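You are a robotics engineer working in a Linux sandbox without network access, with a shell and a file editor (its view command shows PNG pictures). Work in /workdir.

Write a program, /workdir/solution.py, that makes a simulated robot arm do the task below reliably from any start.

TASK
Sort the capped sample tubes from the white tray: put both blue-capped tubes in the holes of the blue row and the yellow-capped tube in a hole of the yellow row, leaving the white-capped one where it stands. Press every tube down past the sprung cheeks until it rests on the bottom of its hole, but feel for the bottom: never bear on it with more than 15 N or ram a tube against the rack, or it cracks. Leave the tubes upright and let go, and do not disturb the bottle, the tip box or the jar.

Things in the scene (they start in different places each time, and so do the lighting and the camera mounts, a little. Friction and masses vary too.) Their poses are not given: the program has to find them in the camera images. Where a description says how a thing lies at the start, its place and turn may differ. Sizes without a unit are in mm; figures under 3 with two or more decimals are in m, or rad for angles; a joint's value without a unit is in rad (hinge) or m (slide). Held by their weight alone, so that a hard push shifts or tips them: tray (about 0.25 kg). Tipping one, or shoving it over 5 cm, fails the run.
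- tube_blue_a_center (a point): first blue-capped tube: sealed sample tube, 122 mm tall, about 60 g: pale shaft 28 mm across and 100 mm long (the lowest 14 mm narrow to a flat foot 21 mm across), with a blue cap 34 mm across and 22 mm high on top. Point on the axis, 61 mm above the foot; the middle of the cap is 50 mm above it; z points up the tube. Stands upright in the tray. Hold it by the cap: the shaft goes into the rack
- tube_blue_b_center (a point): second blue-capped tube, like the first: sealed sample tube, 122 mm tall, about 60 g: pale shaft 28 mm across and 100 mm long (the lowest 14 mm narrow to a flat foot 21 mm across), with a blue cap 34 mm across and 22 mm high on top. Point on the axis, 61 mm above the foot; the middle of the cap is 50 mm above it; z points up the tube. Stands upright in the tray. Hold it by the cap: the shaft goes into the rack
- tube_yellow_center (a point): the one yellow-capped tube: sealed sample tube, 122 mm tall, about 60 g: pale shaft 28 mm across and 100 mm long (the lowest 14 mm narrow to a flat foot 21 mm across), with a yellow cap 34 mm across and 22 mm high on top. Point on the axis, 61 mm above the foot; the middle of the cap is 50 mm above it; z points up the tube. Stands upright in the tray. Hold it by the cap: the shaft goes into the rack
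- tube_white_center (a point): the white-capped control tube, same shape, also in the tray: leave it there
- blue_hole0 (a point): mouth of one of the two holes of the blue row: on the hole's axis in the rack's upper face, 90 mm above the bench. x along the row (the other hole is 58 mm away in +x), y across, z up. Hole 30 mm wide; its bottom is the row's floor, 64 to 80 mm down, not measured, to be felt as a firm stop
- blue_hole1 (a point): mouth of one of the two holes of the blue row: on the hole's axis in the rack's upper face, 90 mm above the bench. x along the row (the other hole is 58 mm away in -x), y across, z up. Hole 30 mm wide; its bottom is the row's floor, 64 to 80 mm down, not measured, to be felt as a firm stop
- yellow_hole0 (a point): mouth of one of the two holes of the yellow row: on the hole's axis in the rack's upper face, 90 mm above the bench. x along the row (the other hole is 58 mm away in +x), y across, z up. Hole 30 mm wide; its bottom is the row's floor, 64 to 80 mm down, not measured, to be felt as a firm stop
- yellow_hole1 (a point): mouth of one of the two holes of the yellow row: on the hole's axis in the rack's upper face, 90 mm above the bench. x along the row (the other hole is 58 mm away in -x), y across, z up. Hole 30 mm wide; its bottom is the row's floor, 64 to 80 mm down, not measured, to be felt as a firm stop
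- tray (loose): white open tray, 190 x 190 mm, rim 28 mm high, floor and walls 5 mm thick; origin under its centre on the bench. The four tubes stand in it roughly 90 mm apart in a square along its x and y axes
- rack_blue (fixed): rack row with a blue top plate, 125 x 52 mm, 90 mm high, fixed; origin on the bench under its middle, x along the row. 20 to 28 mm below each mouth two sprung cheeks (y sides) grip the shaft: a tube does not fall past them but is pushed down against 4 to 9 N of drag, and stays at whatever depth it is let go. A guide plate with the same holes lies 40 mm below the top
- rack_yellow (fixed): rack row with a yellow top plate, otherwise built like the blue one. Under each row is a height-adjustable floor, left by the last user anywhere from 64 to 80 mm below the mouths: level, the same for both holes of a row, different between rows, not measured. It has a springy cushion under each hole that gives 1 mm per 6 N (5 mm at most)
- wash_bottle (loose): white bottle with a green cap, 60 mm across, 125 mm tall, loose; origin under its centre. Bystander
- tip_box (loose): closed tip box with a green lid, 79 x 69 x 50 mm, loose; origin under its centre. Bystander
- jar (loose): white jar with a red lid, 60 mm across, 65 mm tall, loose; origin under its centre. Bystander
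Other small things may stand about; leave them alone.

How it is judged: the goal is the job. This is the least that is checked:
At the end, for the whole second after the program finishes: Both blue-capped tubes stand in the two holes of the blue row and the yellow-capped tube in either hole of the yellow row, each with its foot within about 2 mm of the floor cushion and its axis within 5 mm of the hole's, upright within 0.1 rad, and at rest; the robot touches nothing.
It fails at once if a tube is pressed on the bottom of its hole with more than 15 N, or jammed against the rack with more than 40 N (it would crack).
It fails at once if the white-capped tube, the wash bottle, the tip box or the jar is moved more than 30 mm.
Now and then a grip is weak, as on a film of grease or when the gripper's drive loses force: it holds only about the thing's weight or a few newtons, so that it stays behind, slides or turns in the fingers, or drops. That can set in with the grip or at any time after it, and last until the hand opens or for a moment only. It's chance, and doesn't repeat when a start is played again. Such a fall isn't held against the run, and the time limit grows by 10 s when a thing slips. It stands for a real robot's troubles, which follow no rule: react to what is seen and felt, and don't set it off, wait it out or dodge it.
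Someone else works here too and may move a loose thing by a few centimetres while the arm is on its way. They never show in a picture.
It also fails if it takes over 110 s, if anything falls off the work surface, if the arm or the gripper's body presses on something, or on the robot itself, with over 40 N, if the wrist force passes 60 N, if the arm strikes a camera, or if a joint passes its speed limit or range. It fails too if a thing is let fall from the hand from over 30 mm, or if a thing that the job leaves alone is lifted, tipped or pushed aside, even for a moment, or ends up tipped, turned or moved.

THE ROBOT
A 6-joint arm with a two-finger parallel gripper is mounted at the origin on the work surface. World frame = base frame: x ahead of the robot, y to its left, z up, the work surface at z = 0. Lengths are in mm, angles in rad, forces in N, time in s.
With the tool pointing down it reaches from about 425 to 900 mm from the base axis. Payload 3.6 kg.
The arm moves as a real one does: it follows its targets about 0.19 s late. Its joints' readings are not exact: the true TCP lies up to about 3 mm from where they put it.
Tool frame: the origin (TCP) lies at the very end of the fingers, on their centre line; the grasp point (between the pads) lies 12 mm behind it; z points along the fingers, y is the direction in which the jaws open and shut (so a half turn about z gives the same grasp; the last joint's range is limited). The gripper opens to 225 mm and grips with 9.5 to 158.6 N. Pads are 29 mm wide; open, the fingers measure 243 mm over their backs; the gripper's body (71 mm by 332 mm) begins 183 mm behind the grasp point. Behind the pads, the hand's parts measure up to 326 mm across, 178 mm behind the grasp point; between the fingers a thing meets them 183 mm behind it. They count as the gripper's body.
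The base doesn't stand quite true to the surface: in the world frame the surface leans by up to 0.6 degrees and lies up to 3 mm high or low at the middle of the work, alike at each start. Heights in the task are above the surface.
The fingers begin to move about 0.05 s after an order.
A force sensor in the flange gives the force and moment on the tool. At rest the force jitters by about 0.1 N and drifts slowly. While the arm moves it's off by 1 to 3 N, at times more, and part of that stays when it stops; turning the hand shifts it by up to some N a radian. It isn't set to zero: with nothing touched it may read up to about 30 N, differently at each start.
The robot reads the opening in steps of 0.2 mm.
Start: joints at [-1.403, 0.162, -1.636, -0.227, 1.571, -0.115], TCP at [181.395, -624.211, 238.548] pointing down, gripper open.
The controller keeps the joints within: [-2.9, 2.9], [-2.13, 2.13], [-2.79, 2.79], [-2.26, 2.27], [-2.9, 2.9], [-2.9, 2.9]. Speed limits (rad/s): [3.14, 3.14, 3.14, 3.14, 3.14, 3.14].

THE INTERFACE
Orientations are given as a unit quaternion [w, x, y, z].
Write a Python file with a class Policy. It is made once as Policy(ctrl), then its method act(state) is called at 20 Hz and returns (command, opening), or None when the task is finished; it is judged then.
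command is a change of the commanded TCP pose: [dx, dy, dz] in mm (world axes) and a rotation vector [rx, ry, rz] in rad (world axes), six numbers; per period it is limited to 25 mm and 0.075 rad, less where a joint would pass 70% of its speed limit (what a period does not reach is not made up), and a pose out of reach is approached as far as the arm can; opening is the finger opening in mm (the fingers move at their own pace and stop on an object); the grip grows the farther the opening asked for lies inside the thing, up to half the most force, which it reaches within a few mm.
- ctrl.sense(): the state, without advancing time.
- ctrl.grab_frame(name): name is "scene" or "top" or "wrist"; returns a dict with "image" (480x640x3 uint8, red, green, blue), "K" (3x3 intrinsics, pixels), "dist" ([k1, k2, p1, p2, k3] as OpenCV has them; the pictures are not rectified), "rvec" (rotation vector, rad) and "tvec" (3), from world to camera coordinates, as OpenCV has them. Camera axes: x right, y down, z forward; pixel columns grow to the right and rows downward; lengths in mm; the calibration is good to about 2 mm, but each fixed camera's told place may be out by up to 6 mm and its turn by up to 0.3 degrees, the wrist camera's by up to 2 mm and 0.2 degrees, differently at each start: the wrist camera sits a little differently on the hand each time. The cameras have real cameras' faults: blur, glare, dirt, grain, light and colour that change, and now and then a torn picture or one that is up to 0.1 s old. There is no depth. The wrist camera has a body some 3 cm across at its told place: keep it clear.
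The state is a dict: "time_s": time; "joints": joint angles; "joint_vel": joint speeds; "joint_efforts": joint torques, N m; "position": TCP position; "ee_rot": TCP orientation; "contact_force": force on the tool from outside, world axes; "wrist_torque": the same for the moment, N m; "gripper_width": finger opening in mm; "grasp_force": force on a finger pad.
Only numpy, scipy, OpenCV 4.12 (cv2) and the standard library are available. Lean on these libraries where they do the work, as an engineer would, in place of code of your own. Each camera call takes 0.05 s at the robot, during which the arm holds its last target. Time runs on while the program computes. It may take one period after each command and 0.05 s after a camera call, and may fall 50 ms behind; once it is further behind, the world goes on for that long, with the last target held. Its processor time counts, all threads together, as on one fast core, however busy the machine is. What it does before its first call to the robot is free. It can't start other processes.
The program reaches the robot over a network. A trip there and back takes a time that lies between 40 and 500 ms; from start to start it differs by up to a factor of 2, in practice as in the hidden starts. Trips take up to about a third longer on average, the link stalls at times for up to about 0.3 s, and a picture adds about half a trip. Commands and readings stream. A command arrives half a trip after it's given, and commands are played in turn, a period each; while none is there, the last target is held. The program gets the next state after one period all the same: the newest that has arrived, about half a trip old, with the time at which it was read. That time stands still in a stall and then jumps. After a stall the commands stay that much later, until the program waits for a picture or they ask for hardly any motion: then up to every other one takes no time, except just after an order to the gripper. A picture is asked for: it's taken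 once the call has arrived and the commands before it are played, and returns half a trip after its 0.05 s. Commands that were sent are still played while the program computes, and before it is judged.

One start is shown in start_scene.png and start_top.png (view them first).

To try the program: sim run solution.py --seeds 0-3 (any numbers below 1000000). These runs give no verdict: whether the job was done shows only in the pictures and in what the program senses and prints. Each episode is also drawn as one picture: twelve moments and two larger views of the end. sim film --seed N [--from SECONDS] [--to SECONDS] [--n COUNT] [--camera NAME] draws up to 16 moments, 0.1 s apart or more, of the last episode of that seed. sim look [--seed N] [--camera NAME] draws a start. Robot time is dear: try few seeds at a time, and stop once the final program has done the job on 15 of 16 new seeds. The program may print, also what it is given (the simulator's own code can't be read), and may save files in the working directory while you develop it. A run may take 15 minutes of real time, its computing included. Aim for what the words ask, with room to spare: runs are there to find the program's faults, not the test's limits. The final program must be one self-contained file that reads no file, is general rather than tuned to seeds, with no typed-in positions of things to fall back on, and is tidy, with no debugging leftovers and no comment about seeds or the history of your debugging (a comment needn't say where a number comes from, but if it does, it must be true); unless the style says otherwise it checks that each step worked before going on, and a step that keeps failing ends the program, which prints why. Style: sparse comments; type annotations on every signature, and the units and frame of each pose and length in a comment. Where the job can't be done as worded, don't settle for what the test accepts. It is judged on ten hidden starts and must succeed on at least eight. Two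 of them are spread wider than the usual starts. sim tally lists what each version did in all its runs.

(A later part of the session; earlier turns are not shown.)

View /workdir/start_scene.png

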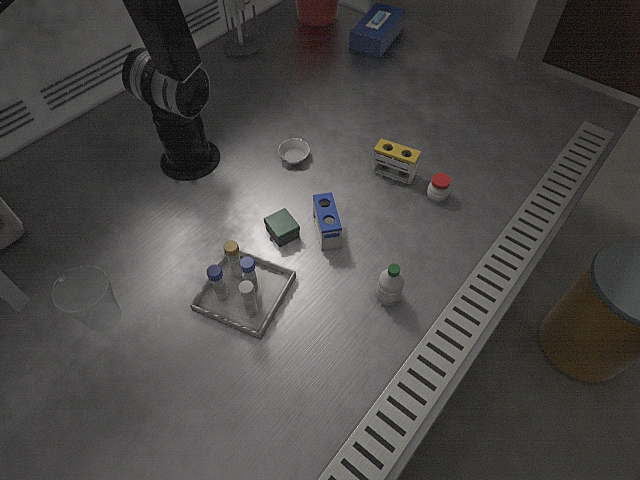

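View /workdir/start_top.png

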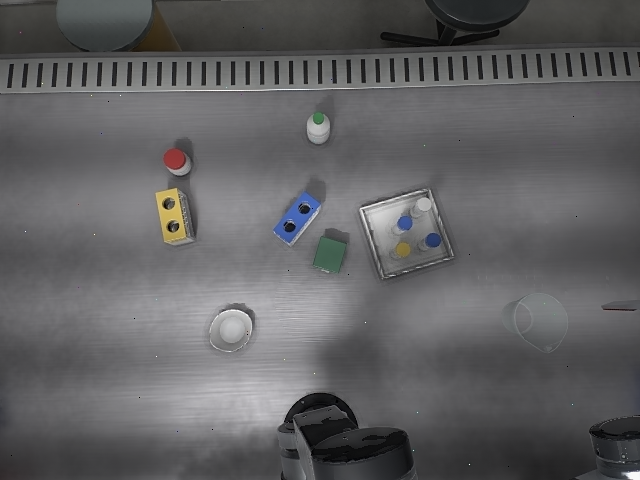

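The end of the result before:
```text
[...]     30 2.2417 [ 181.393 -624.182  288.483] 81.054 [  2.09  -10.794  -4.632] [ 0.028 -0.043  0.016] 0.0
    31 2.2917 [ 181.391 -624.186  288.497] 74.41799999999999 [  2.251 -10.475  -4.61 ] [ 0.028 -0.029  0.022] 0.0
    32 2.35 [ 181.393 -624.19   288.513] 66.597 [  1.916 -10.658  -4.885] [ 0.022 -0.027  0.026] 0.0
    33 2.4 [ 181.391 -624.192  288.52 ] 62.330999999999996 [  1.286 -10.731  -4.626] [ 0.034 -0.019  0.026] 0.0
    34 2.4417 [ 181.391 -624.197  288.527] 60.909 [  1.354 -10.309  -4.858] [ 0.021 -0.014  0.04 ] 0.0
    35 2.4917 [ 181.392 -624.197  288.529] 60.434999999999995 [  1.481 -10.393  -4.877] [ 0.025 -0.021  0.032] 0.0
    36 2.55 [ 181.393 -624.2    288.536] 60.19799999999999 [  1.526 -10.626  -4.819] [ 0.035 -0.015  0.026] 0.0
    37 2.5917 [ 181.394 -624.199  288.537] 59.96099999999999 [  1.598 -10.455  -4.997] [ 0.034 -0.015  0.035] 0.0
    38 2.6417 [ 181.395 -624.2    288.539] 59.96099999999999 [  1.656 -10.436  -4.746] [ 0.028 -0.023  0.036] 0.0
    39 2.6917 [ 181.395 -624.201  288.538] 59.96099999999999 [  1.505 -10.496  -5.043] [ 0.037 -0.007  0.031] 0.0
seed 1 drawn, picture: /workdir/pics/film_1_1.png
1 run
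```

```bash
cd /workdir; cat > probe1.py <<'E'
import numpy as np, cv2, pickle, time, os
from scipy.spatial.transform import Rotation as R
np.set_printoptions(precision=2,suppress=True,linewidth=200)
def down(yaw): return R.from_euler('z',yaw)*R.from_euler('x',np.pi)
def blobs(f,col):
    im=cv2.GaussianBlur(f['image'].astype(np.float32),(0,0),1); im/=np.median(im.reshape(-1,3),0)
    r,g,b=cv2.split(im); s=(b-(r+g)/2 if col=='b' else np.minimum(r,g)-b)/((r+g+b)/3+.2)
    s[:95]=0; s[330:]=0; s[:,520:]=0
    n,l,st,c=cv2.connectedComponentsWithStats((s>.22).astype(np.uint8))
    o=[(st[i,4],c[i]) for i in range(1,n) if st[i,4]>50]; o.sort(key=lambda a:-a[0]); return o
def back(f,uv,z):
    Rm=R.from_rotvec(np.ravel(f['rvec'])).as_matrix(); C=-Rm.T@np.ravel(f['tvec'])
    x=cv2.undistortPoints(np.array(uv,float).reshape(1,1,2),f['K'],np.array(f['dist'])).ravel()
    d=Rm.T@np.r_[x,1]; return C+d*(z-C[2])/d[2]
class Policy:
    def __init__(s,ctrl):
        s.c=ctrl; s.g=s.run(); s.fr=[]; s.op=225
    def act(s,st):
        s.st=st
        return next(s.g,None)
    def shot(s,n,tag):
        f=s.c.grab_frame(n); f=dict(f); f['st']=s.c.sense(); f['tag']=tag; f['name']=n; s.fr.append(f); return f
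    def move(s,p,yaw,settle=9):
        p=np.array(p,float); d=p-s.p; r=(down(yaw)*s.r.inv()).as_rotvec()
        n=int(max(np.linalg.norm(d)/22*1.57,np.linalg.norm(r)/.07*1.57,np.sqrt(np.linalg.norm(d))*1.0,4))+1
        u=np.diff((1-np.cos(np.linspace(0,np.pi,n+1)))/2)
        for k in u: yield (np.r_[d*k,r*k],s.op)
        s.p=p; s.r=down(yaw)
        for k in range(settle): yield (np.zeros(6),s.op)
    def run(s):
        s.p=s.st['position'].copy(); s.r=R.from_quat(s.st['ee_rot'],scalar_first=True)
        f=s.shot('top','top'); s.shot('scene','scene')
        B=blobs(f,'b'); Y=blobs(f,'y'); print(B,Y)
        rb=back(f,B[0][1],90); ry=back(f,Y[0][1],90); tb=back(f,B[1][1],127)
        print(rb,ry,tb)
        s.op=64
        yield from s.move([s.p[0],s.p[1],290],-1.288,0)
        for tag,p,yaw in [('tray',[tb[0]-30,tb[1],290],0),('tray',[tb[0],tb[1],150],0),('tray',[tb[0],tb[1],150],-1.2),('tray',[tb[0],tb[1],290],0),
             ('blue',[rb[0]-60,rb[1],270],0),('blue',[rb[0],rb[1],200],0),('blue',[rb[0],rb[1],200],1.5),('blue',[rb[0],rb[1],200],-1.5),('yellow',[ry[0]-60,ry[1],270],0),('yellow',[ry[0],ry[1],200],0)]:
            yield from s.move(p,yaw); f=s.shot('wrist',tag); print(tag,f['st']['time_s'],f['st']['position']-s.p,f['st']['contact_force'],f['st']['joints'])
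        pickle.dump(s.fr,open('/workdir/d/p1_%d.pkl'%len(os.listdir('/workdir/d')),'wb'))
E
sim run probe1.py --seeds 2-3; ls d
```

```text
seed 2: ran (25.21 s)
  peaks (forces smoothed over 0.04 s; joint_speed as a share of its limit): {'wrist_N': 4.81, 'joint_speed': 0.56}
  printed:
    [(np.int32(1013), array([215.81, 242.27])), (np.int32(172), array([428.12, 160.8 ])), (np.int32(163), array([410.4 , 182.64]))] [(np.int32(1061), array([298.71, 220.83])), (np.int32(195), array([453.98, 174.9 ]))]
    [422.42 257.41  90.  ] [474.47  56.77  90.  ] [ 614.74 -255.95  127.  ]
    tray 3.625 [ 0.02 -0.69  0.68] [ -0.44  -2.52 -15.7 ] [-0.53  0.12 -1.54 -0.08  1.57 -0.53]
    tray 5.1 [ 0.12 -0.53  0.89] [ -0.23  -2.03 -15.94] [-0.51  0.27 -1.77 -0.47  1.57 -0.51]
    tray 7.1917 [ 0.16 -0.04  0.53] [  0.19  -4.22 -15.57] [-0.51  0.27 -1.77 -0.47  1.57  0.69]
    tray 9.325 [ 0.07  0.01 -0.2 ] [ -0.47  -2.23 -16.23] [-0.51  0.18 -1.46 -0.07  1.57 -0.51]
    blue 12.1417 [-0.19 -0.36  0.45] [ -0.43  -1.97 -15.94] [ 0.45 -0.35 -1.99 -0.07  1.57  0.45]
    blue 13.4 [-0.07  0.21  0.89] [ -1.06  -2.16 -15.25] [ 0.4  -0.18 -2.09 -0.34  1.57  0.4 ]
    blue 15.8667 [ 0.23 -0.59  0.46] [ -3.99  -0.94 -15.29] [ 0.39 -0.18 -2.09 -0.34  1.57 -1.11]
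    blue 20.0667 [-0.42 -0.86 -0.62] [ -0.54  -4.33 -15.7 ] [ 0.39 -0.18 -2.09 -0.34  1.57  1.9 ]
    yellow 22.525 [-0.   -0.05  0.25] [ -0.94  -2.12 -16.02] [-0.04 -0.42 -2.03 -0.04  1.57 -0.04]
    yellow 23.8333 [ 0.31 -0.5   1.29] [ -0.82  -2.15 -15.28] [-0.04 -0.23 -2.12 -0.33  1.57 -0.04]
seed 3: ran (24.18 s)
  peaks (forces smoothed over 0.04 s; joint_speed as a share of its limit): {'wrist_N': 5.17, 'joint_speed': 0.44}
  printed:
    [(np.int32(376), array([244.05, 189.62])), (np.int32(151), array([448.3 , 214.17])), (np.int32(148), array([425.17, 193.64]))] [(np.int32(1071), array([155.82, 228.98])), (np.int32(199), array([455.63, 177.55]))]
    [536.46 165.08  90.  ] [434.43 376.53  90.  ] [ 477.16 -337.27  127.  ]
    tray 3.0667 [-0.47 -0.51  1.64] [ 3.21 -0.44  0.73] [-0.78 -0.07 -1.73 -0.09  1.57 -0.78]
    tray 4.4417 [ 0.19 -0.37  0.91] [ 2.86 -0.11  0.83] [-0.74  0.09 -1.99 -0.51  1.57 -0.75]
    tray 6.5583 [0.39 0.09 0.53] [ 5.14 -0.03  0.99] [-0.74  0.09 -2.   -0.52  1.57  0.46]
    tray 8.6667 [ 0.26  0.2  -0.54] [3.25 0.2  0.47] [-0.74 -0.01 -1.67 -0.09  1.57 -0.74]
    blue 11.25 [-0.21 -0.56  0.34] [2.86 0.07 0.45] [ 0.18 -0.2  -1.89 -0.13  1.57  0.18]
    blue 12.4917 [ 0.48 -0.05  1.32] [3.62 0.04 0.55] [ 0.17 -0.02 -1.95 -0.36  1.57  0.17]
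    blue 14.9333 [ 0.21 -0.86  0.47] [ 2.76 -1.55  1.97] [ 0.16 -0.02 -1.95 -0.36  1.57 -1.34]
    blue 19.1083 [-0.64 -0.45 -0.37] [ 5.53 -0.22  0.42] [ 0.16 -0.02 -1.95 -0.36  1.57  1.66]
    yellow 21.55 [ 0.11 -0.45 -0.1 ] [ 3.41 -0.23  0.56] [ 0.65 -0.13 -1.84 -0.14  1.57  0.65]
    yellow 22.8083 [0.11 0.   1.37] [3.45 0.16 0.51] [ 0.58  0.01 -1.91 -0.36  1.57  0.58]
seed 2 drawn, picture: /workdir/pics/film_3_2.png
seed 3 drawn, picture: /workdir/pics/film_3_3.png
2 run
p1_0.pkl
p1_1.pkl
```

```bash
cd /workdir; cat > show.py <<'E'
import pickle,sys,cv2,numpy as np
fr=pickle.load(open(sys.argv[1],'rb'))
if isinstance(fr,dict): fr=fr['frames']
idx=eval(sys.argv[2]) if len(sys.argv)>2 else range(len(fr))
ims=[]
for i in idx:
    im=fr[i]['image'][:,:,::-1].copy(); cv2.putText(im,'%d %s'%(i,fr[i].get('tag','')),(5,470),0,.7,(0,255,255),2); ims.append(im)
nc=3
while len(ims)%nc: ims.append(np.zeros_like(ims[0]))
cv2.imwrite(sys.argv[3] if len(sys.argv)>3 else 'm.png',np.vstack([np.hstack(ims[i:i+nc]) for i in range(0,len(ims),nc)]))
E
python3 show.py d/p1_0.pkl 'range(12)' m.png; python3 show.py d/p1_1.pkl 'range(12)' m2.png
```

View /workdir/m.png

View /workdir/m2.png

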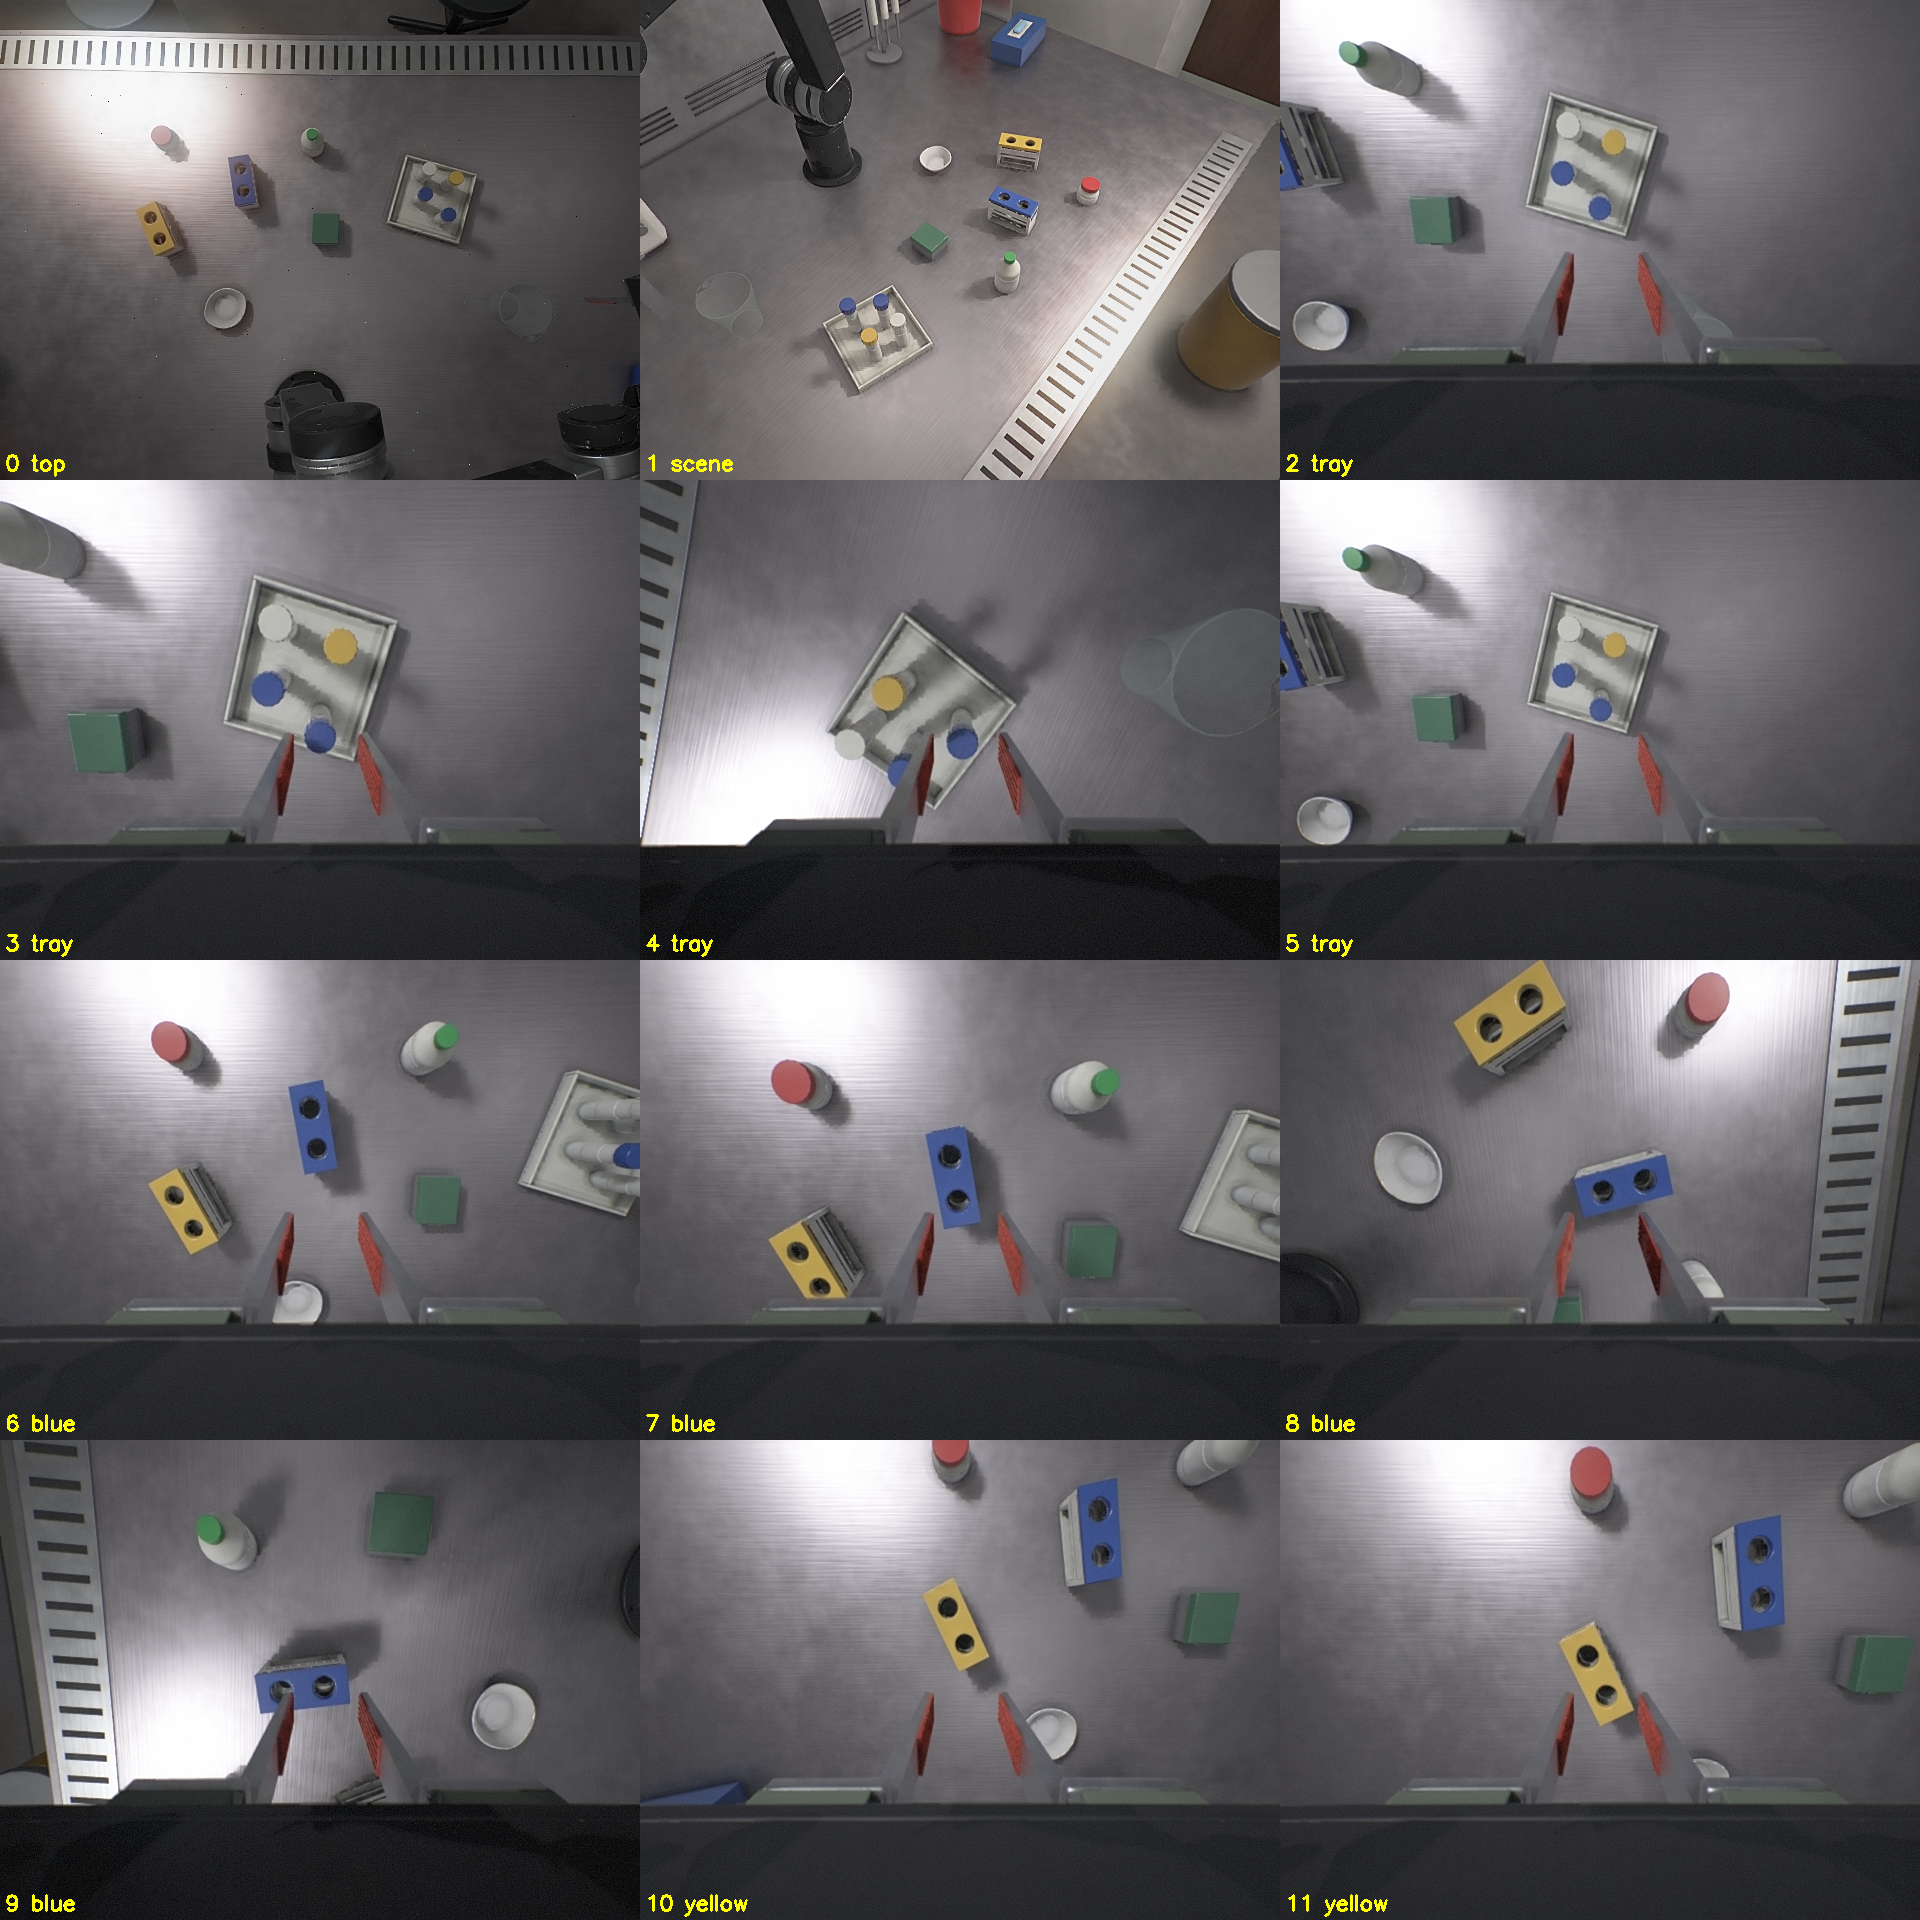

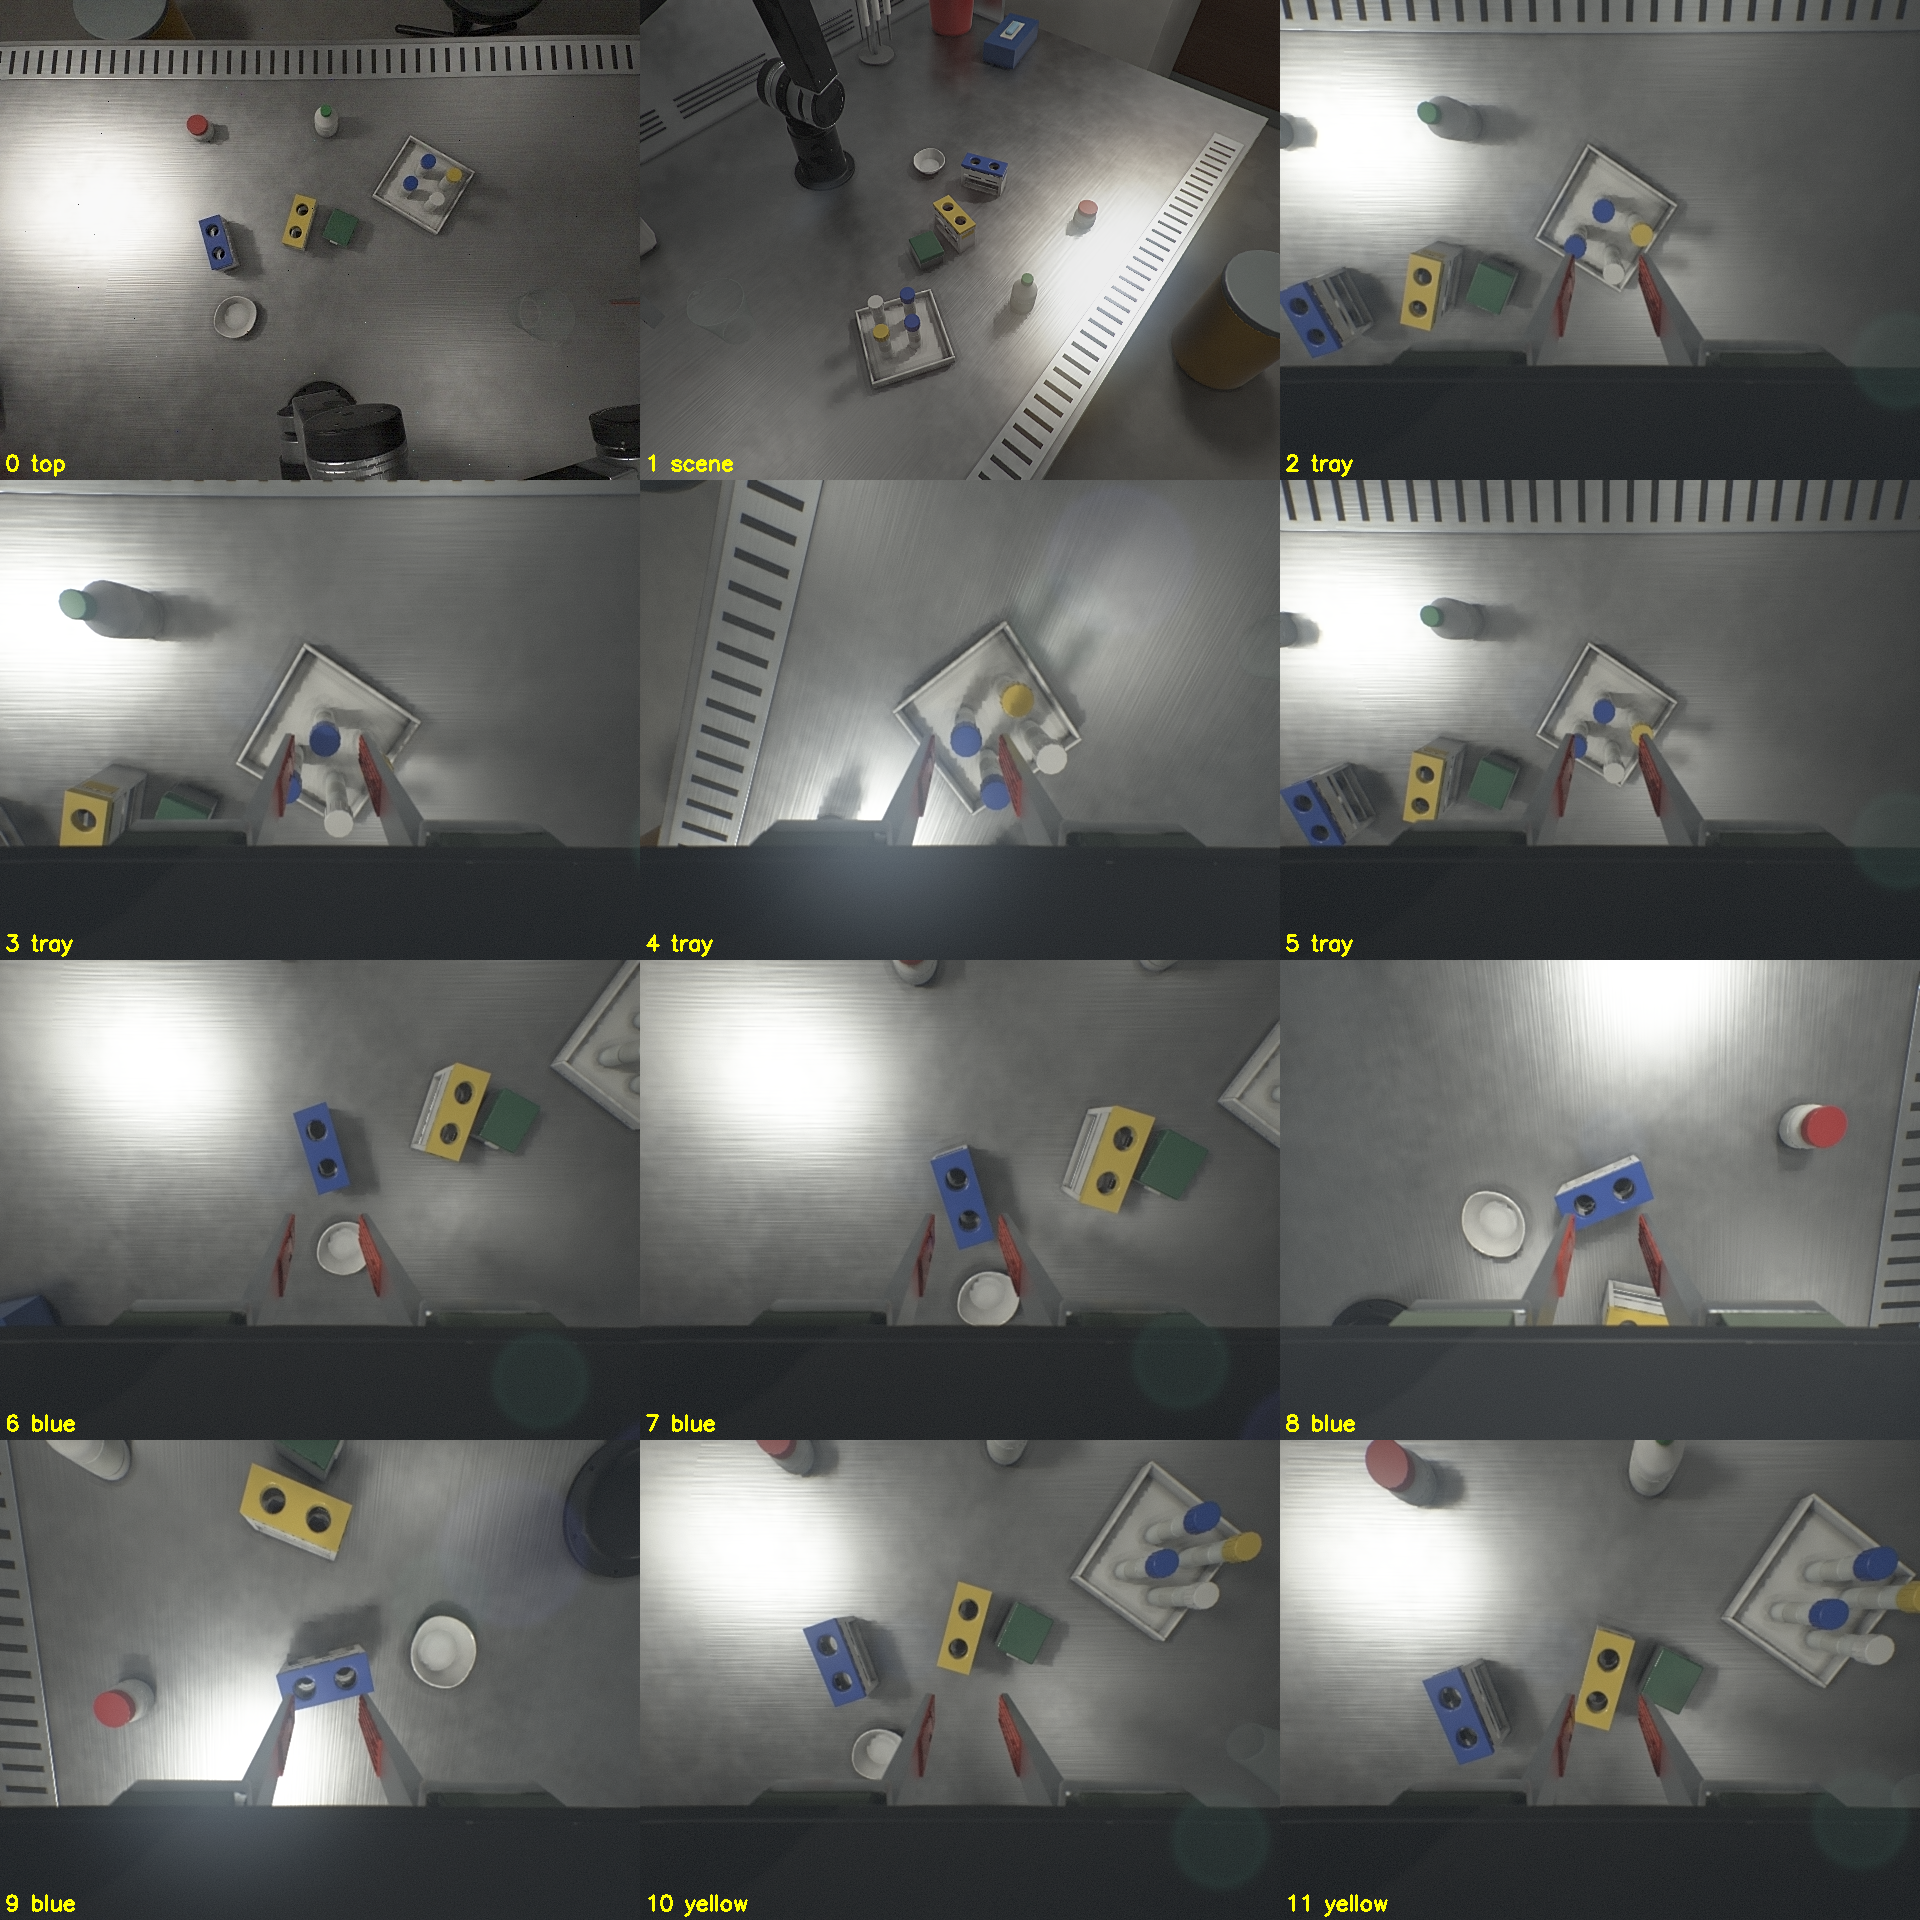

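```bash
cd /workdir; cat > zoom.py <<'E'
import pickle,sys,cv2,numpy as np
def load(p):
    fr=pickle.load(open(p,'rb')); return fr['frames'] if isinstance(fr,dict) else fr
ims=[]
for p,i,x,y in eval(sys.argv[1]):
    im=load(p)[i]['image'][y-60:y+60,x-60:x+60,::-1]; ims.append(cv2.resize(im,None,fx=5,fy=5,interpolation=cv2.INTER_NEAREST))
while len(ims)%3: ims.append(np.zeros_like(ims[0]))
cv2.imwrite('m.png',np.vstack([np.hstack(ims[i:i+3]) for i in range(0,len(ims),3)]))
E
python3 zoom.py "[('d/p1_0.pkl',3,320,240),('d/p1_0.pkl',7,315,220),('d/p1_0.pkl',11,315,235),('d/p1_1.pkl',3,320,250),('d/p1_1.pkl',4,360,240),('d/p1_1.pkl',11,325,240)]"
```

View /workdir/m.png

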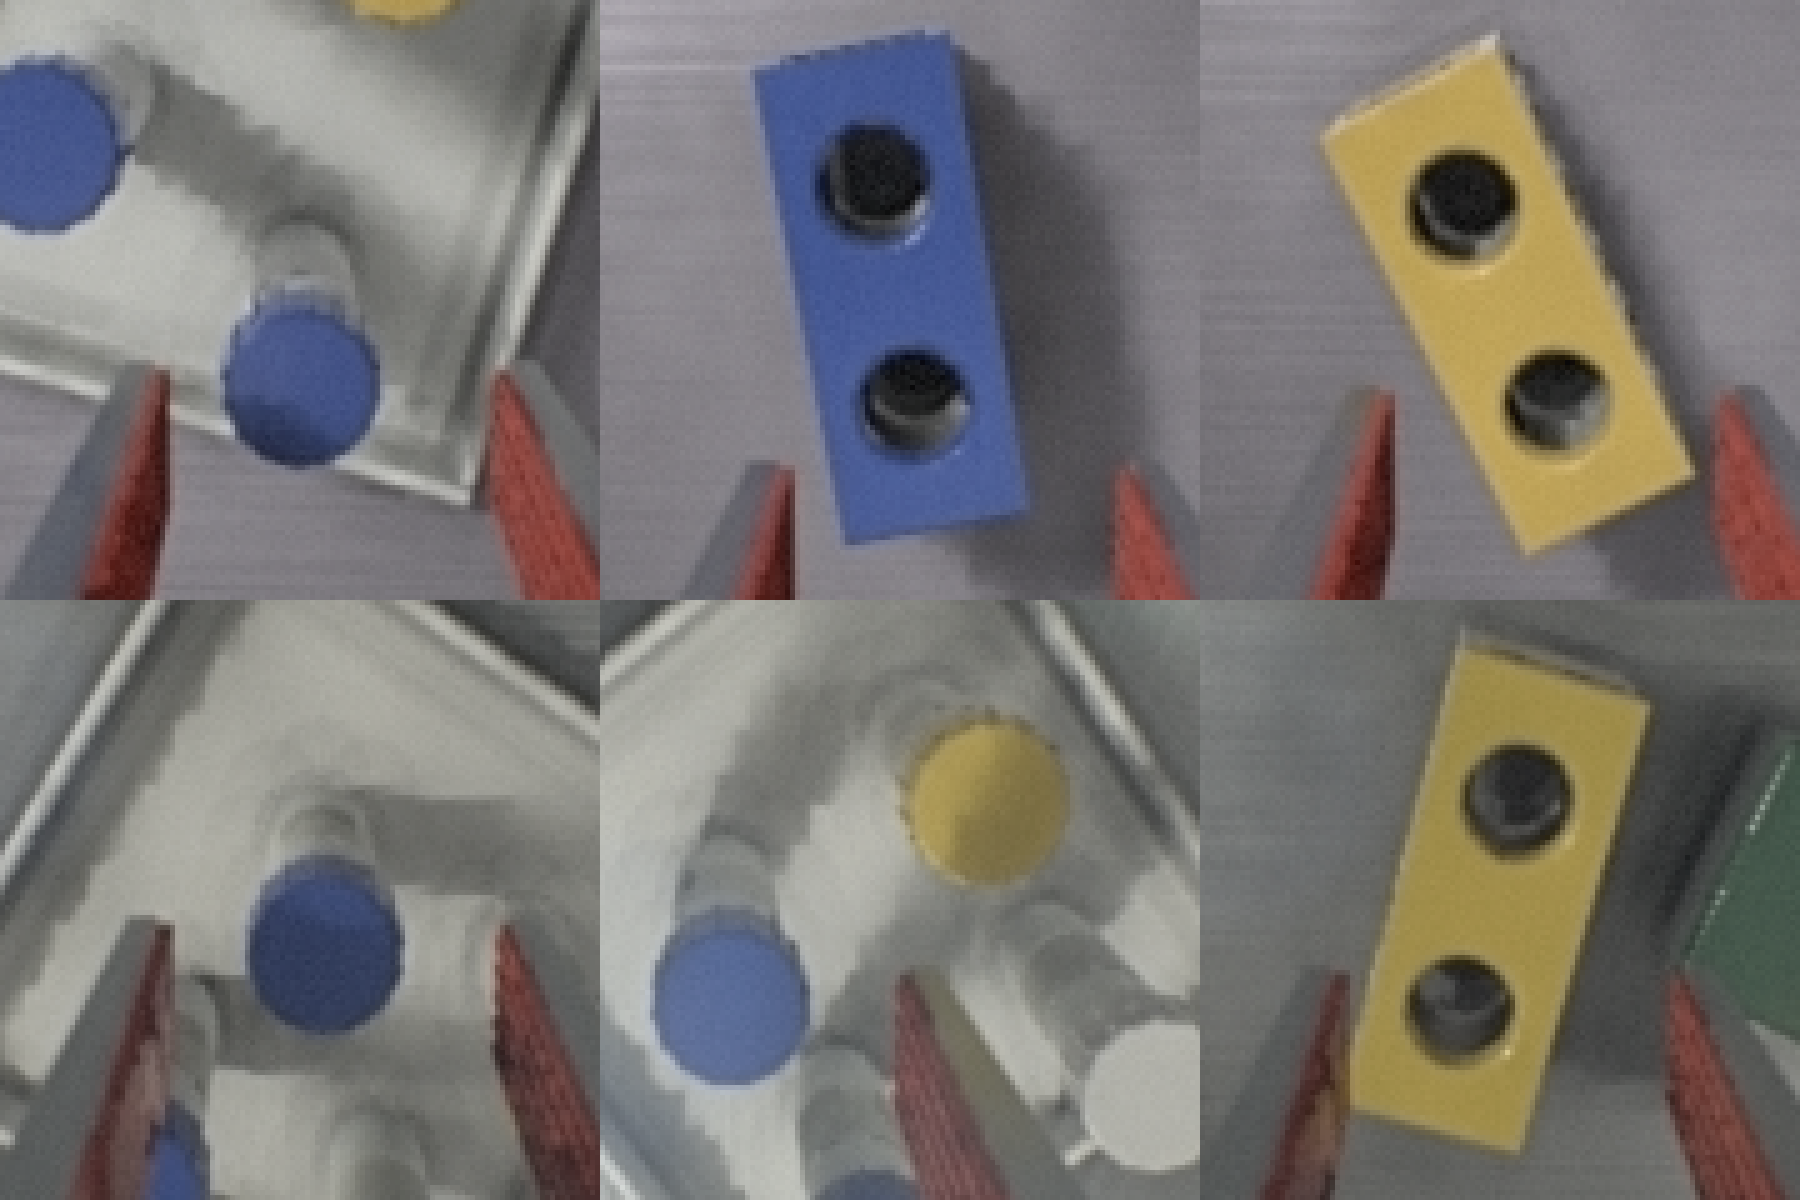

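```bash
cd /workdir; cat > vis.py <<'E'
from __future__ import annotations
from dataclasses import dataclass
from typing import Callable
import cv2
import numpy as np
from scipy.ndimage import map_coordinates, gaussian_filter1d
from scipy.optimize import least_squares
from scipy.spatial.transform import Rotation
Array = np.ndarray
CAP_RADIUS, CAP_HEIGHT, TUBE_LENGTH = 17.0, 22.0, 122.0
PLATE_HALF = np.array([62.5, 26.0]); HOLE_RADIUS=15.0; HOLE_OFFSET=29.0; RACK_HEIGHT=90.0
WORK_X, WORK_Y = (280.0, 900.0), (-560.0, 560.0)
UP=np.array([0,0,1.])

class View:
    def __init__(self, frame: dict) -> None:
        self.K, self.dist = np.asarray(frame["K"], float), np.asarray(frame["dist"], float)
        self.rvec, self.tvec = np.ravel(frame["rvec"]).astype(float), np.ravel(frame["tvec"]).astype(float)
        self.rot = Rotation.from_rotvec(self.rvec).as_matrix()
        self.centre = -self.rot.T @ self.tvec
        image = frame["image"].astype(np.float32)
        bench = image[:340:4, ::4].reshape(-1, 3)
        image *= 100.0 / np.maximum(np.median(bench, axis=0), 1.0)
        self.image=image
        r, g, b = cv2.split(image)
        self.grey = (r + g + b) / 3
        self.chroma = {"blue": b - (r + g) / 2, "yellow": (r + g) / 2 - b}
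        r, g, b = cv2.split(cv2.GaussianBlur(image, (0, 0), 1.0))
        level = (r + g + b) / 3 + 30
        self.tint = {"blue": (b - np.maximum(r, g)) / level, "yellow": (np.minimum(r, g) - b) / level}
        self.red=(r-np.maximum(g,b))/level

    def project(self, points: Array) -> Array:
        cam = np.reshape(points, (-1, 3)) @ self.rot.T + self.tvec
        xy = cam[:, :2] / cam[:, 2:]
        r2 = (xy**2).sum(1, keepdims=True)
        k1,k2,_,_,k3=self.dist
        return xy*(1+r2*(k1+r2*(k2+r2*k3)))*self.K[[0,1],[0,1]]+self.K[:2,2]

    def ground_map(self, layer, origin, shape, step, z):
        ix,iy=np.meshgrid(np.arange(shape[0]),np.arange(shape[1]),indexing='ij')
        pts=np.stack([origin[0]+ix*step,origin[1]+iy*step,np.full(ix.shape,z)],-1)
        uv=self.project(pts).reshape(*shape,2).astype(np.float32)
        return cv2.remap(layer,uv,None,cv2.INTER_LINEAR,borderValue=0)

def plate_template(yaw,step):
    n=int(80/step); g=np.arange(-n,n+1)*step; x,y=np.meshgrid(g,g,indexing='ij')
    u,v=np.abs(x*np.cos(yaw)+y*np.sin(yaw)),np.abs(-x*np.sin(yaw)+y*np.cos(yaw))
    t=(u<62.5)&(v<26)&(np.hypot(u-29,v)>15)
    return cv2.GaussianBlur(t.astype(np.float32),(0,0),.7)

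def find_rack(view,colour,lo,hi,step=4.0):
    lo=np.array(lo)-80; shape=tuple(((np.array(hi)+80-lo)/step).astype(int))
    m=view.ground_map(view.tint[colour],lo,shape,step,RACK_HEIGHT)
    m=np.clip(m,-.02,.25)+np.float32(.02)*(np.indices(shape).sum(0)%2).astype(np.float32)
    best=(-1,None)
    for yaw in np.arange(-np.pi/2,np.pi/2,np.pi/24):
        t=plate_template(yaw,step); _,s,_,(j,i)=cv2.minMaxLoc(cv2.matchTemplate(m,t,cv2.TM_CCOEFF_NORMED))
        if s>best[0]: best=(s,np.array([*(lo+(np.array([i,j])+len(t)//2)*step),RACK_HEIGHT,yaw]))
    return best

def plate_outline(p):
    a=np.linspace(-56,56,24); b=np.linspace(-20,20,10); t=np.linspace(0,2*np.pi,20,endpoint=False)
    P=[];N=[]
    for s in (-1,1):
        P+= [np.c_[a,np.full(24,26.*s)],np.c_[np.full(10,62.5*s),b],np.c_[29*s+15.5*np.cos(t),15.5*np.sin(t)]]
        N+= [np.tile([0,s],(24,1)),np.tile([s,0],(10,1)),-np.c_[np.cos(t),np.sin(t)]]
    P=np.vstack(P);N=np.vstack(N); c,s=np.cos(p[3]),np.sin(p[3]); M=np.array([[c,s,0],[-s,c,0]])
    return P@M+p[:3],N@M

def edges(view,layer,P,N,reach):
    uv=view.project(P); T=np.cross(N,UP); t=view.project(P+T)-uv; t/=np.linalg.norm(t,axis=1,keepdims=True)
    n=np.c_[-t[:,1],t[:,0]]; n*=np.sign((n*(view.project(P+N)-uv)).sum(1))[:,None]
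    s=np.arange(-reach-2,reach+2.01,.25)
    q=uv[:,None]+n[:,None]*s[None,:,None]
    prof=sum(map_coordinates(layer,[q[...,1]+k*t[:,1:],q[...,0]+k*t[:,:1]],order=1,cval=0) for k in(-1,0,1))/3
    g=-gaussian_filter1d(prof,3,axis=1,order=1)*4
    k=g[:,8:-8].argmax(1)+8; i=np.arange(len(k)); a,b,c=g[i,k-1],g[i,k],g[i,k+1]
    off=s[k]+.25*np.clip(.5*(a-c)/np.minimum(a-2*b+c,-1e-6),-1,1)
    return uv+n*off[:,None],n,b

if __name__=='__main__':
    import pickle,sys,time
    np.set_printoptions(precision=2,suppress=True,linewidth=200)
    for fn in sys.argv[1:]:
        fr=pickle.load(open(fn,'rb')); print(fn)
        for col in('blue','yellow'):
            ref=None
            for i,f in enumerate(fr):
                if i>1 and f['tag']!=col: continue
                t0=time.process_time(); v=View(f)
                s,p=find_rack(v,col,(WORK_X[0],WORK_Y[0]),(WORK_X[1],WORK_Y[1])) if i<2 else find_rack(v,col,ref[:2]-30,ref[:2]+30)
                if i==0: ref=p
                t1=time.process_time()
                out=[]
                for sz in(.01,10):
                  q=p.copy()
                  for reach in(5,2.5,2):
                    P,N=plate_outline(q); e,n,st=edges(v,v.chroma[col],P,N,reach); ok=st>.4*np.percentile(st,75)
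                    r=least_squares(lambda x:np.r_[((v.project(plate_outline(x)[0])-e)*n).sum(1)[ok]/.3,(x[2]-90)/sz],q,loss='cauchy',x_scale=[1,1,1,.02]); q=r.x
                  out.append(q)
                res=r.fun[:-1]*.3
                P,N=plate_outline(q); d=((v.project(P)-e)*n).sum(1)
                print(col,i,'%.2f'%s,out[0],out[1],ok.mean().round(2),np.median(abs(res)).round(2),'t %.3f %.3f'%(t1-t0,time.process_time()-t1),np.array([np.median(d[a:b]) for a,b in[(0,24),(54,78),(24,34),(78,88),(34,54),(88,108)]]))
E
python3 vis.py d/p1_0.pkl d/p1_1.pkl
```

```text
d/p1_0.pkl
blue 0 0.91 [562.91 173.03  90.     0.18] [563.63 173.63  85.98   0.18] 1.0 0.26 t 0.082 0.113 [-0.1  -0.15 -0.04 -0.02 -0.35 -0.46]
blue 1 0.88 [563.36 173.68  90.     0.18] [562.04 175.93  87.16   0.18] 1.0 0.22 t 0.075 0.090 [-1.44 -0.08  0.04  0.01 -0.49 -0.43]
blue 6 0.94 [563.26 178.07  90.     0.18] [563.26 178.08  89.49   0.18] 1.0 0.09 t 0.045 0.054 [-0.03 -0.03 -0.04 -0.06 -0.78 -0.58]
blue 7 0.94 [563.35 177.97  90.     0.18] [563.68 177.97  91.05   0.18] 1.0 0.1 t 0.021 0.051 [ 0.01  0.   -0.03 -0.22 -0.85 -0.79]
blue 8 0.93 [564.96 178.75  90.     0.18] [564.9  178.89  90.52   0.18] 1.0 0.26 t 0.019 0.057 [-0.14 -0.32  0.11  0.07 -0.69 -0.75]
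blue 9 0.92 [562.64 179.4   90.     0.18] [562.65 179.41  89.96   0.18] 0.92 0.22 t 0.018 0.047 [-0.19 -0.21  0.09  0.06 -0.64 -1.  ]
yellow 0 0.86 [437.55 379.    90.     0.46] [436.73 376.47  97.76   0.46] 1.0 0.19 t 0.060 0.103 [-0.13 -0.17  0.09  0.05 -0.77 -0.68]
yellow 1 0.78 [439.62 378.26  90.     0.46] [438.8  379.63  88.65   0.46] 1.0 0.22 t 0.065 0.102 [-0.84 -0.07  0.04  0.02 -0.62 -0.68]
yellow 10 0.92 [436.98 385.16  90.     0.46] [436.98 385.25  88.22   0.46] 1.0 0.13 t 0.034 0.062 [-0.1  -0.09  0.05 -0.02 -0.73 -0.72]
yellow 11 0.91 [437.97 385.26  90.     0.46] [438.11 385.26  90.59   0.46] 1.0 0.11 t 0.016 0.052 [ 0.01  0.01 -0.04 -0.13 -1.08 -0.84]
d/p1_1.pkl
blue 0 0.90 [424.68 259.04  90.     0.28] [426.15 262.89  71.6    0.3 ] 1.0 0.31 t 0.060 0.183 [ 0.08  0.09 -0.15 -1.46 -0.42 -0.68]
blue 1 0.84 [416.28 262.97  90.     0.31] [418.77 259.37  94.07   0.31] 1.0 0.2 t 0.059 0.087 [-1.84 -0.07  0.02 -0.06 -0.8  -0.53]
blue 6 0.93 [419.78 257.88  90.     0.31] [419.66 257.88  87.84   0.31] 1.0 0.09 t 0.034 0.068 [-0.03 -0.02 -0.05 -0.05 -0.6  -0.58]
blue 7 0.93 [420.59 258.16  90.     0.31] [420.55 258.16  89.84   0.31] 1.0 0.1 t 0.020 0.050 [ 0.02 -0.01  0.   -0.19 -0.66 -0.78]
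blue 8 0.89 [423.61 258.9   90.     0.31] [423.36 259.35  91.91   0.31] 0.95 0.24 t 0.020 0.062 [-0.15 -0.2   0.68  0.09 -0.9  -0.72]
blue 9 0.91 [419.85 261.38  90.     0.31] [419.62 261.64  88.6    0.31] 0.94 0.23 t 0.019 0.051 [-0.12 -0.21  0.05 -0.16 -0.69 -0.71]
yellow 0 0.88 [475.98  57.09  90.    -0.27] [472.96  56.36 104.83  -0.27] 1.0 0.17 t 0.062 0.096 [ 0.01  0.05 -0.1  -0.05 -0.66 -0.8 ]
yellow 1 0.85 [466.8   60.59  90.    -0.27] [479.91  45.12 112.83  -0.28] 1.0 0.16 t 0.072 0.118 [-0.14 -0.1   0.06  0.05 -0.54 -0.66]
yellow 10 0.93 [471.98  55.64  90.    -0.28] [471.96  55.63  89.64  -0.28] 1.0 0.09 t 0.039 0.050 [-0.05 -0.07  0.04 -0.02 -0.73 -0.62]
yellow 11 0.92 [472.03  55.69  90.    -0.28] [471.9   55.68  89.44  -0.28] 1.0 0.1 t 0.019 0.051 [ 0.03  0.02 -0.02 -0.1  -0.94 -0.74]
```

```bash
cd /workdir; python3 - <<'E'
src=open('vis.py').read().split("if __name__")[0].replace('15.5','14.8')
src+='''
import pickle,os,time
np.set_printoptions(precision=2,suppress=True,linewidth=200)
R=Rotation
def down(yaw): return R.from_euler('z',yaw)*R.from_euler('x',np.pi)
def fit(v,layer,outline,q,prior,reaches=(5,2.5,2)):
    q0=q.copy()
    for reach in reaches:
        P,N=outline(q); e,n,st=edges(v,layer,P,N,reach); ok=st>.4*np.percentile(st,75)
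        q=least_squares(lambda x:np.r_[((v.project(outline(x)[0])-e)*n).sum(1)[ok]/.3,(x-q0)/prior],q,loss='cauchy').x
    return q
def cap_outline(v):
    t=np.linspace(0,2*np.pi,40,endpoint=False); N=np.c_[np.cos(t),np.sin(t),0*t]
    def f(p):
        P=p+17*N; facing=((v.centre-P)*N).sum(1)>0
        P[facing,2]-=22
        return P,N
    return f
def find_caps(v,col,lo,hi,z=127,step=3.):
    lo=np.array(lo)-40; shape=tuple(((np.array(hi)+40-lo)/step).astype(int))
    m=np.clip(v.ground_map(v.tint[col],lo,shape,step,z-5),-.02,.25)+np.float32(.02)*(np.indices(shape).sum(0)%2).astype(np.float32)
    g=np.arange(-11,12)*step; t=cv2.GaussianBlur((np.hypot(*np.meshgrid(g,g))<18).astype(np.float32),(0,0),.7)
    s=cv2.matchTemplate(m,t,cv2.TM_CCOEFF_NORMED); pk=np.argwhere((s==cv2.dilate(s,np.ones((9,9))))&(s>.75))
    return sorted([(s[i,j],np.r_[lo+(np.array([i,j])+11)*step,z]) for i,j in pk],key=lambda a:-a[0])
class Policy:
    def __init__(s,ctrl):
        s.c=ctrl; s.g=s.run(); s.fr=[]; s.op=225; s.log=[]; s.tag=''
    def act(s,st):
        s.st=st
        o=next(s.g,None)
        s.log.append((s.tag,st,s.p.copy()))
        if o is None: pickle.dump(dict(frames=s.fr,log=s.log),open('/workdir/d/p2_%d.pkl'%len(os.listdir('/workdir/d')),'wb'))
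        return o
    def shot(s,n,tag):
        f=s.c.grab_frame(n); f=dict(f); f['st']=s.c.sense(); f['tag']=tag; f['name']=n; s.fr.append(f); return View(f)
    def wait(s,n):
        for k in range(n): yield (np.zeros(6),s.op)
    def step(s,d):
        s.p=s.p+d; yield (np.r_[d,0,0,0],s.op)
    def move(s,p,yaw,settle=9):
        p=np.array(p,float); d=p-s.p; r=(down(yaw)*s.r.inv()).as_rotvec()
        n=int(max(np.linalg.norm(d)/22*1.57,np.linalg.norm(r)/.07*1.57,np.sqrt(np.linalg.norm(d))*1.0,4))+1
        u=np.diff((1-np.cos(np.linspace(0,np.pi,n+1)))/2)
        for k in u: s.p=s.p+d*k; yield (np.r_[d*k,r*k],s.op)
        s.p=p; s.r=down(yaw)
        yield from s.wait(settle)
    def run(s):
        s.p=s.st['position'].copy(); s.r=R.from_quat(s.st['ee_rot'],scalar_first=True)
        v=s.shot('top','top'); lo,hi=(WORK_X[0],WORK_Y[0]),(WORK_X[1],WORK_Y[1])
        racks={c:find_rack(v,c,lo,hi)[1] for c in('blue','yellow')}
        caps={c:find_caps(v,c,lo,hi) for c in racks}; print(racks,caps)
        s.op=60
        yield from s.move([s.p[0],s.p[1],290],-1.288,0)
        for col,k,side,off in[('blue',0,-1,(0,0)),('blue',1,1,(2.5,0)),('yellow',0,1,(0,2.5))]:
            s.tag='pick'; c=caps[col][k][1]; rk=racks[col]; yaw=rk[3]; ax=np.array([np.cos(yaw),np.sin(yaw),0]); ay=np.cross(UP,ax)
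            yield from s.move([c[0],c[1],280],yaw,0)
            yield from s.move([c[0],c[1],150],yaw)
            v=s.shot('wrist','pre'); c=find_caps(v,col,c[:2]-35,c[:2]+35)[0][1]; c=fit(v,v.chroma[col],cap_outline(v),c,np.array([30,30,.1])); print('cap',c)
            yield from s.move([c[0],c[1],150],yaw,0)
            yield from s.move([c[0],c[1],101],yaw)
            s.shot('wrist','open'); s.tag='close'; s.op=26; yield from s.wait(20); s.shot('wrist','closed'); print(s.st['gripper_width'],s.st['grasp_force'])
            s.tag='lift'; yield from s.move([c[0],c[1],270],yaw); s.shot('wrist','lifted')
            h=rk[:3]+29*side*ax
            s.tag='carry'; yield from s.move(np.r_[h[:2],270]-50*ax,yaw); v=s.shot('wrist','rack')
            rk=fit(v,v.chroma[col],plate_outline,find_rack(v,col,rk[:2]-20,rk[:2]+20)[1],np.array([30,30,.1,.3])); print('rack',rk)
            st=s.fr[-1]['st']; ch=fit(v,v.chroma[col],cap_outline(v),st['position']+[0,0,26],np.array([10,10,.1])); d=ch-st['position']; print('in hand',d@ax,d@ay)
            ax=np.array([np.cos(rk[3]),np.sin(rk[3]),0]); h=rk[:3]+29*side*ax-d+off[0]*ax+off[1]*ay
            yield from s.move(np.r_[h[:2],270],yaw,0)
            yield from s.move(np.r_[h[:2],196],yaw); s.shot('wrist','mouth'); s.tag='zero'; yield from s.wait(6)
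            f0=np.mean([l[1]['contact_force'] for l in s.log[-5:]],0); s.tag='push'; drag=[]
            while True:
                f=s.st['contact_force']-f0; depth=186-s.st['position'][2]
                if 40<depth<55: drag.append(f[2])
                if np.linalg.norm(f)>25 or depth>88 or (depth>55 and f[2]>np.mean(drag)+4): break
                yield from s.step(np.array([0,0,-.4 if depth<52 else -.15]))
            print('stop',depth,f,np.mean(drag) if drag else None); s.tag='hold'; yield from s.wait(12); s.shot('wrist','down')
            s.tag='open'; s.op=60; yield from s.wait(12); s.shot('wrist','released')
            s.tag='up'; yield from s.move(np.r_[h[:2],280],yaw); s.shot('wrist','after')
'''
open('probe2.py','w').write(src)
E
sim run probe2.py --seeds 4; ls d
```

```text
seed 4: ran (96.68 s, 0.22 s of it while the program computed)
  peaks (forces smoothed over 0.04 s; joint_speed as a share of its limit): {'wrist_N': 25.34, 'joint_speed': 0.37}
  printed:
    {'blue': array([416.  , 328.  ,  90.  ,   0.13]), 'yellow': array([504.  , 200.  ,  90.  ,   0.39])} {'blue': [(np.float32(0.9800789), array([ 477., -168.,  127.])), (np.float32(0.97352386), array([ 543., -141.,  127.]))], 'yellow': [(np.float32(0.9476892), array([492., -84., 127.]))]}
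    cap [ 482.54 -169.98  126.99]
    33.18 25.208507291972637
    rack [416.29 328.21  89.94   0.19]
    in hand -0.8129237472809102 -1.5937180009381733
    stop 76.56192286540762 [-0.13 -2.53  7.74] 3.7148040026514413
    cap [ 550.24 -141.25  126.99]
    32.469 79.28725451231003
    rack [417.27 328.35  89.97   0.19]
    in hand -0.39210945665128655 -1.6806101728611045
    stop 68.15777554714624 [ -6.37 -10.37   9.32] 5.010684328492986
    cap [499.3  -84.   126.99]
    33.891 2.8499319031834602
    rack [508.74 201.82  89.95   0.34]
    in hand 7.438091323265024 -1.5507423775302898
    stop 88.12273675907556 [ 0.6   0.07 -0.36] -0.07979276620528879
seed 4 drawn, picture: /workdir/pics/film_4_4.png
1 run
p1_0.pkl
p1_1.pkl
p2_2.pkl
```

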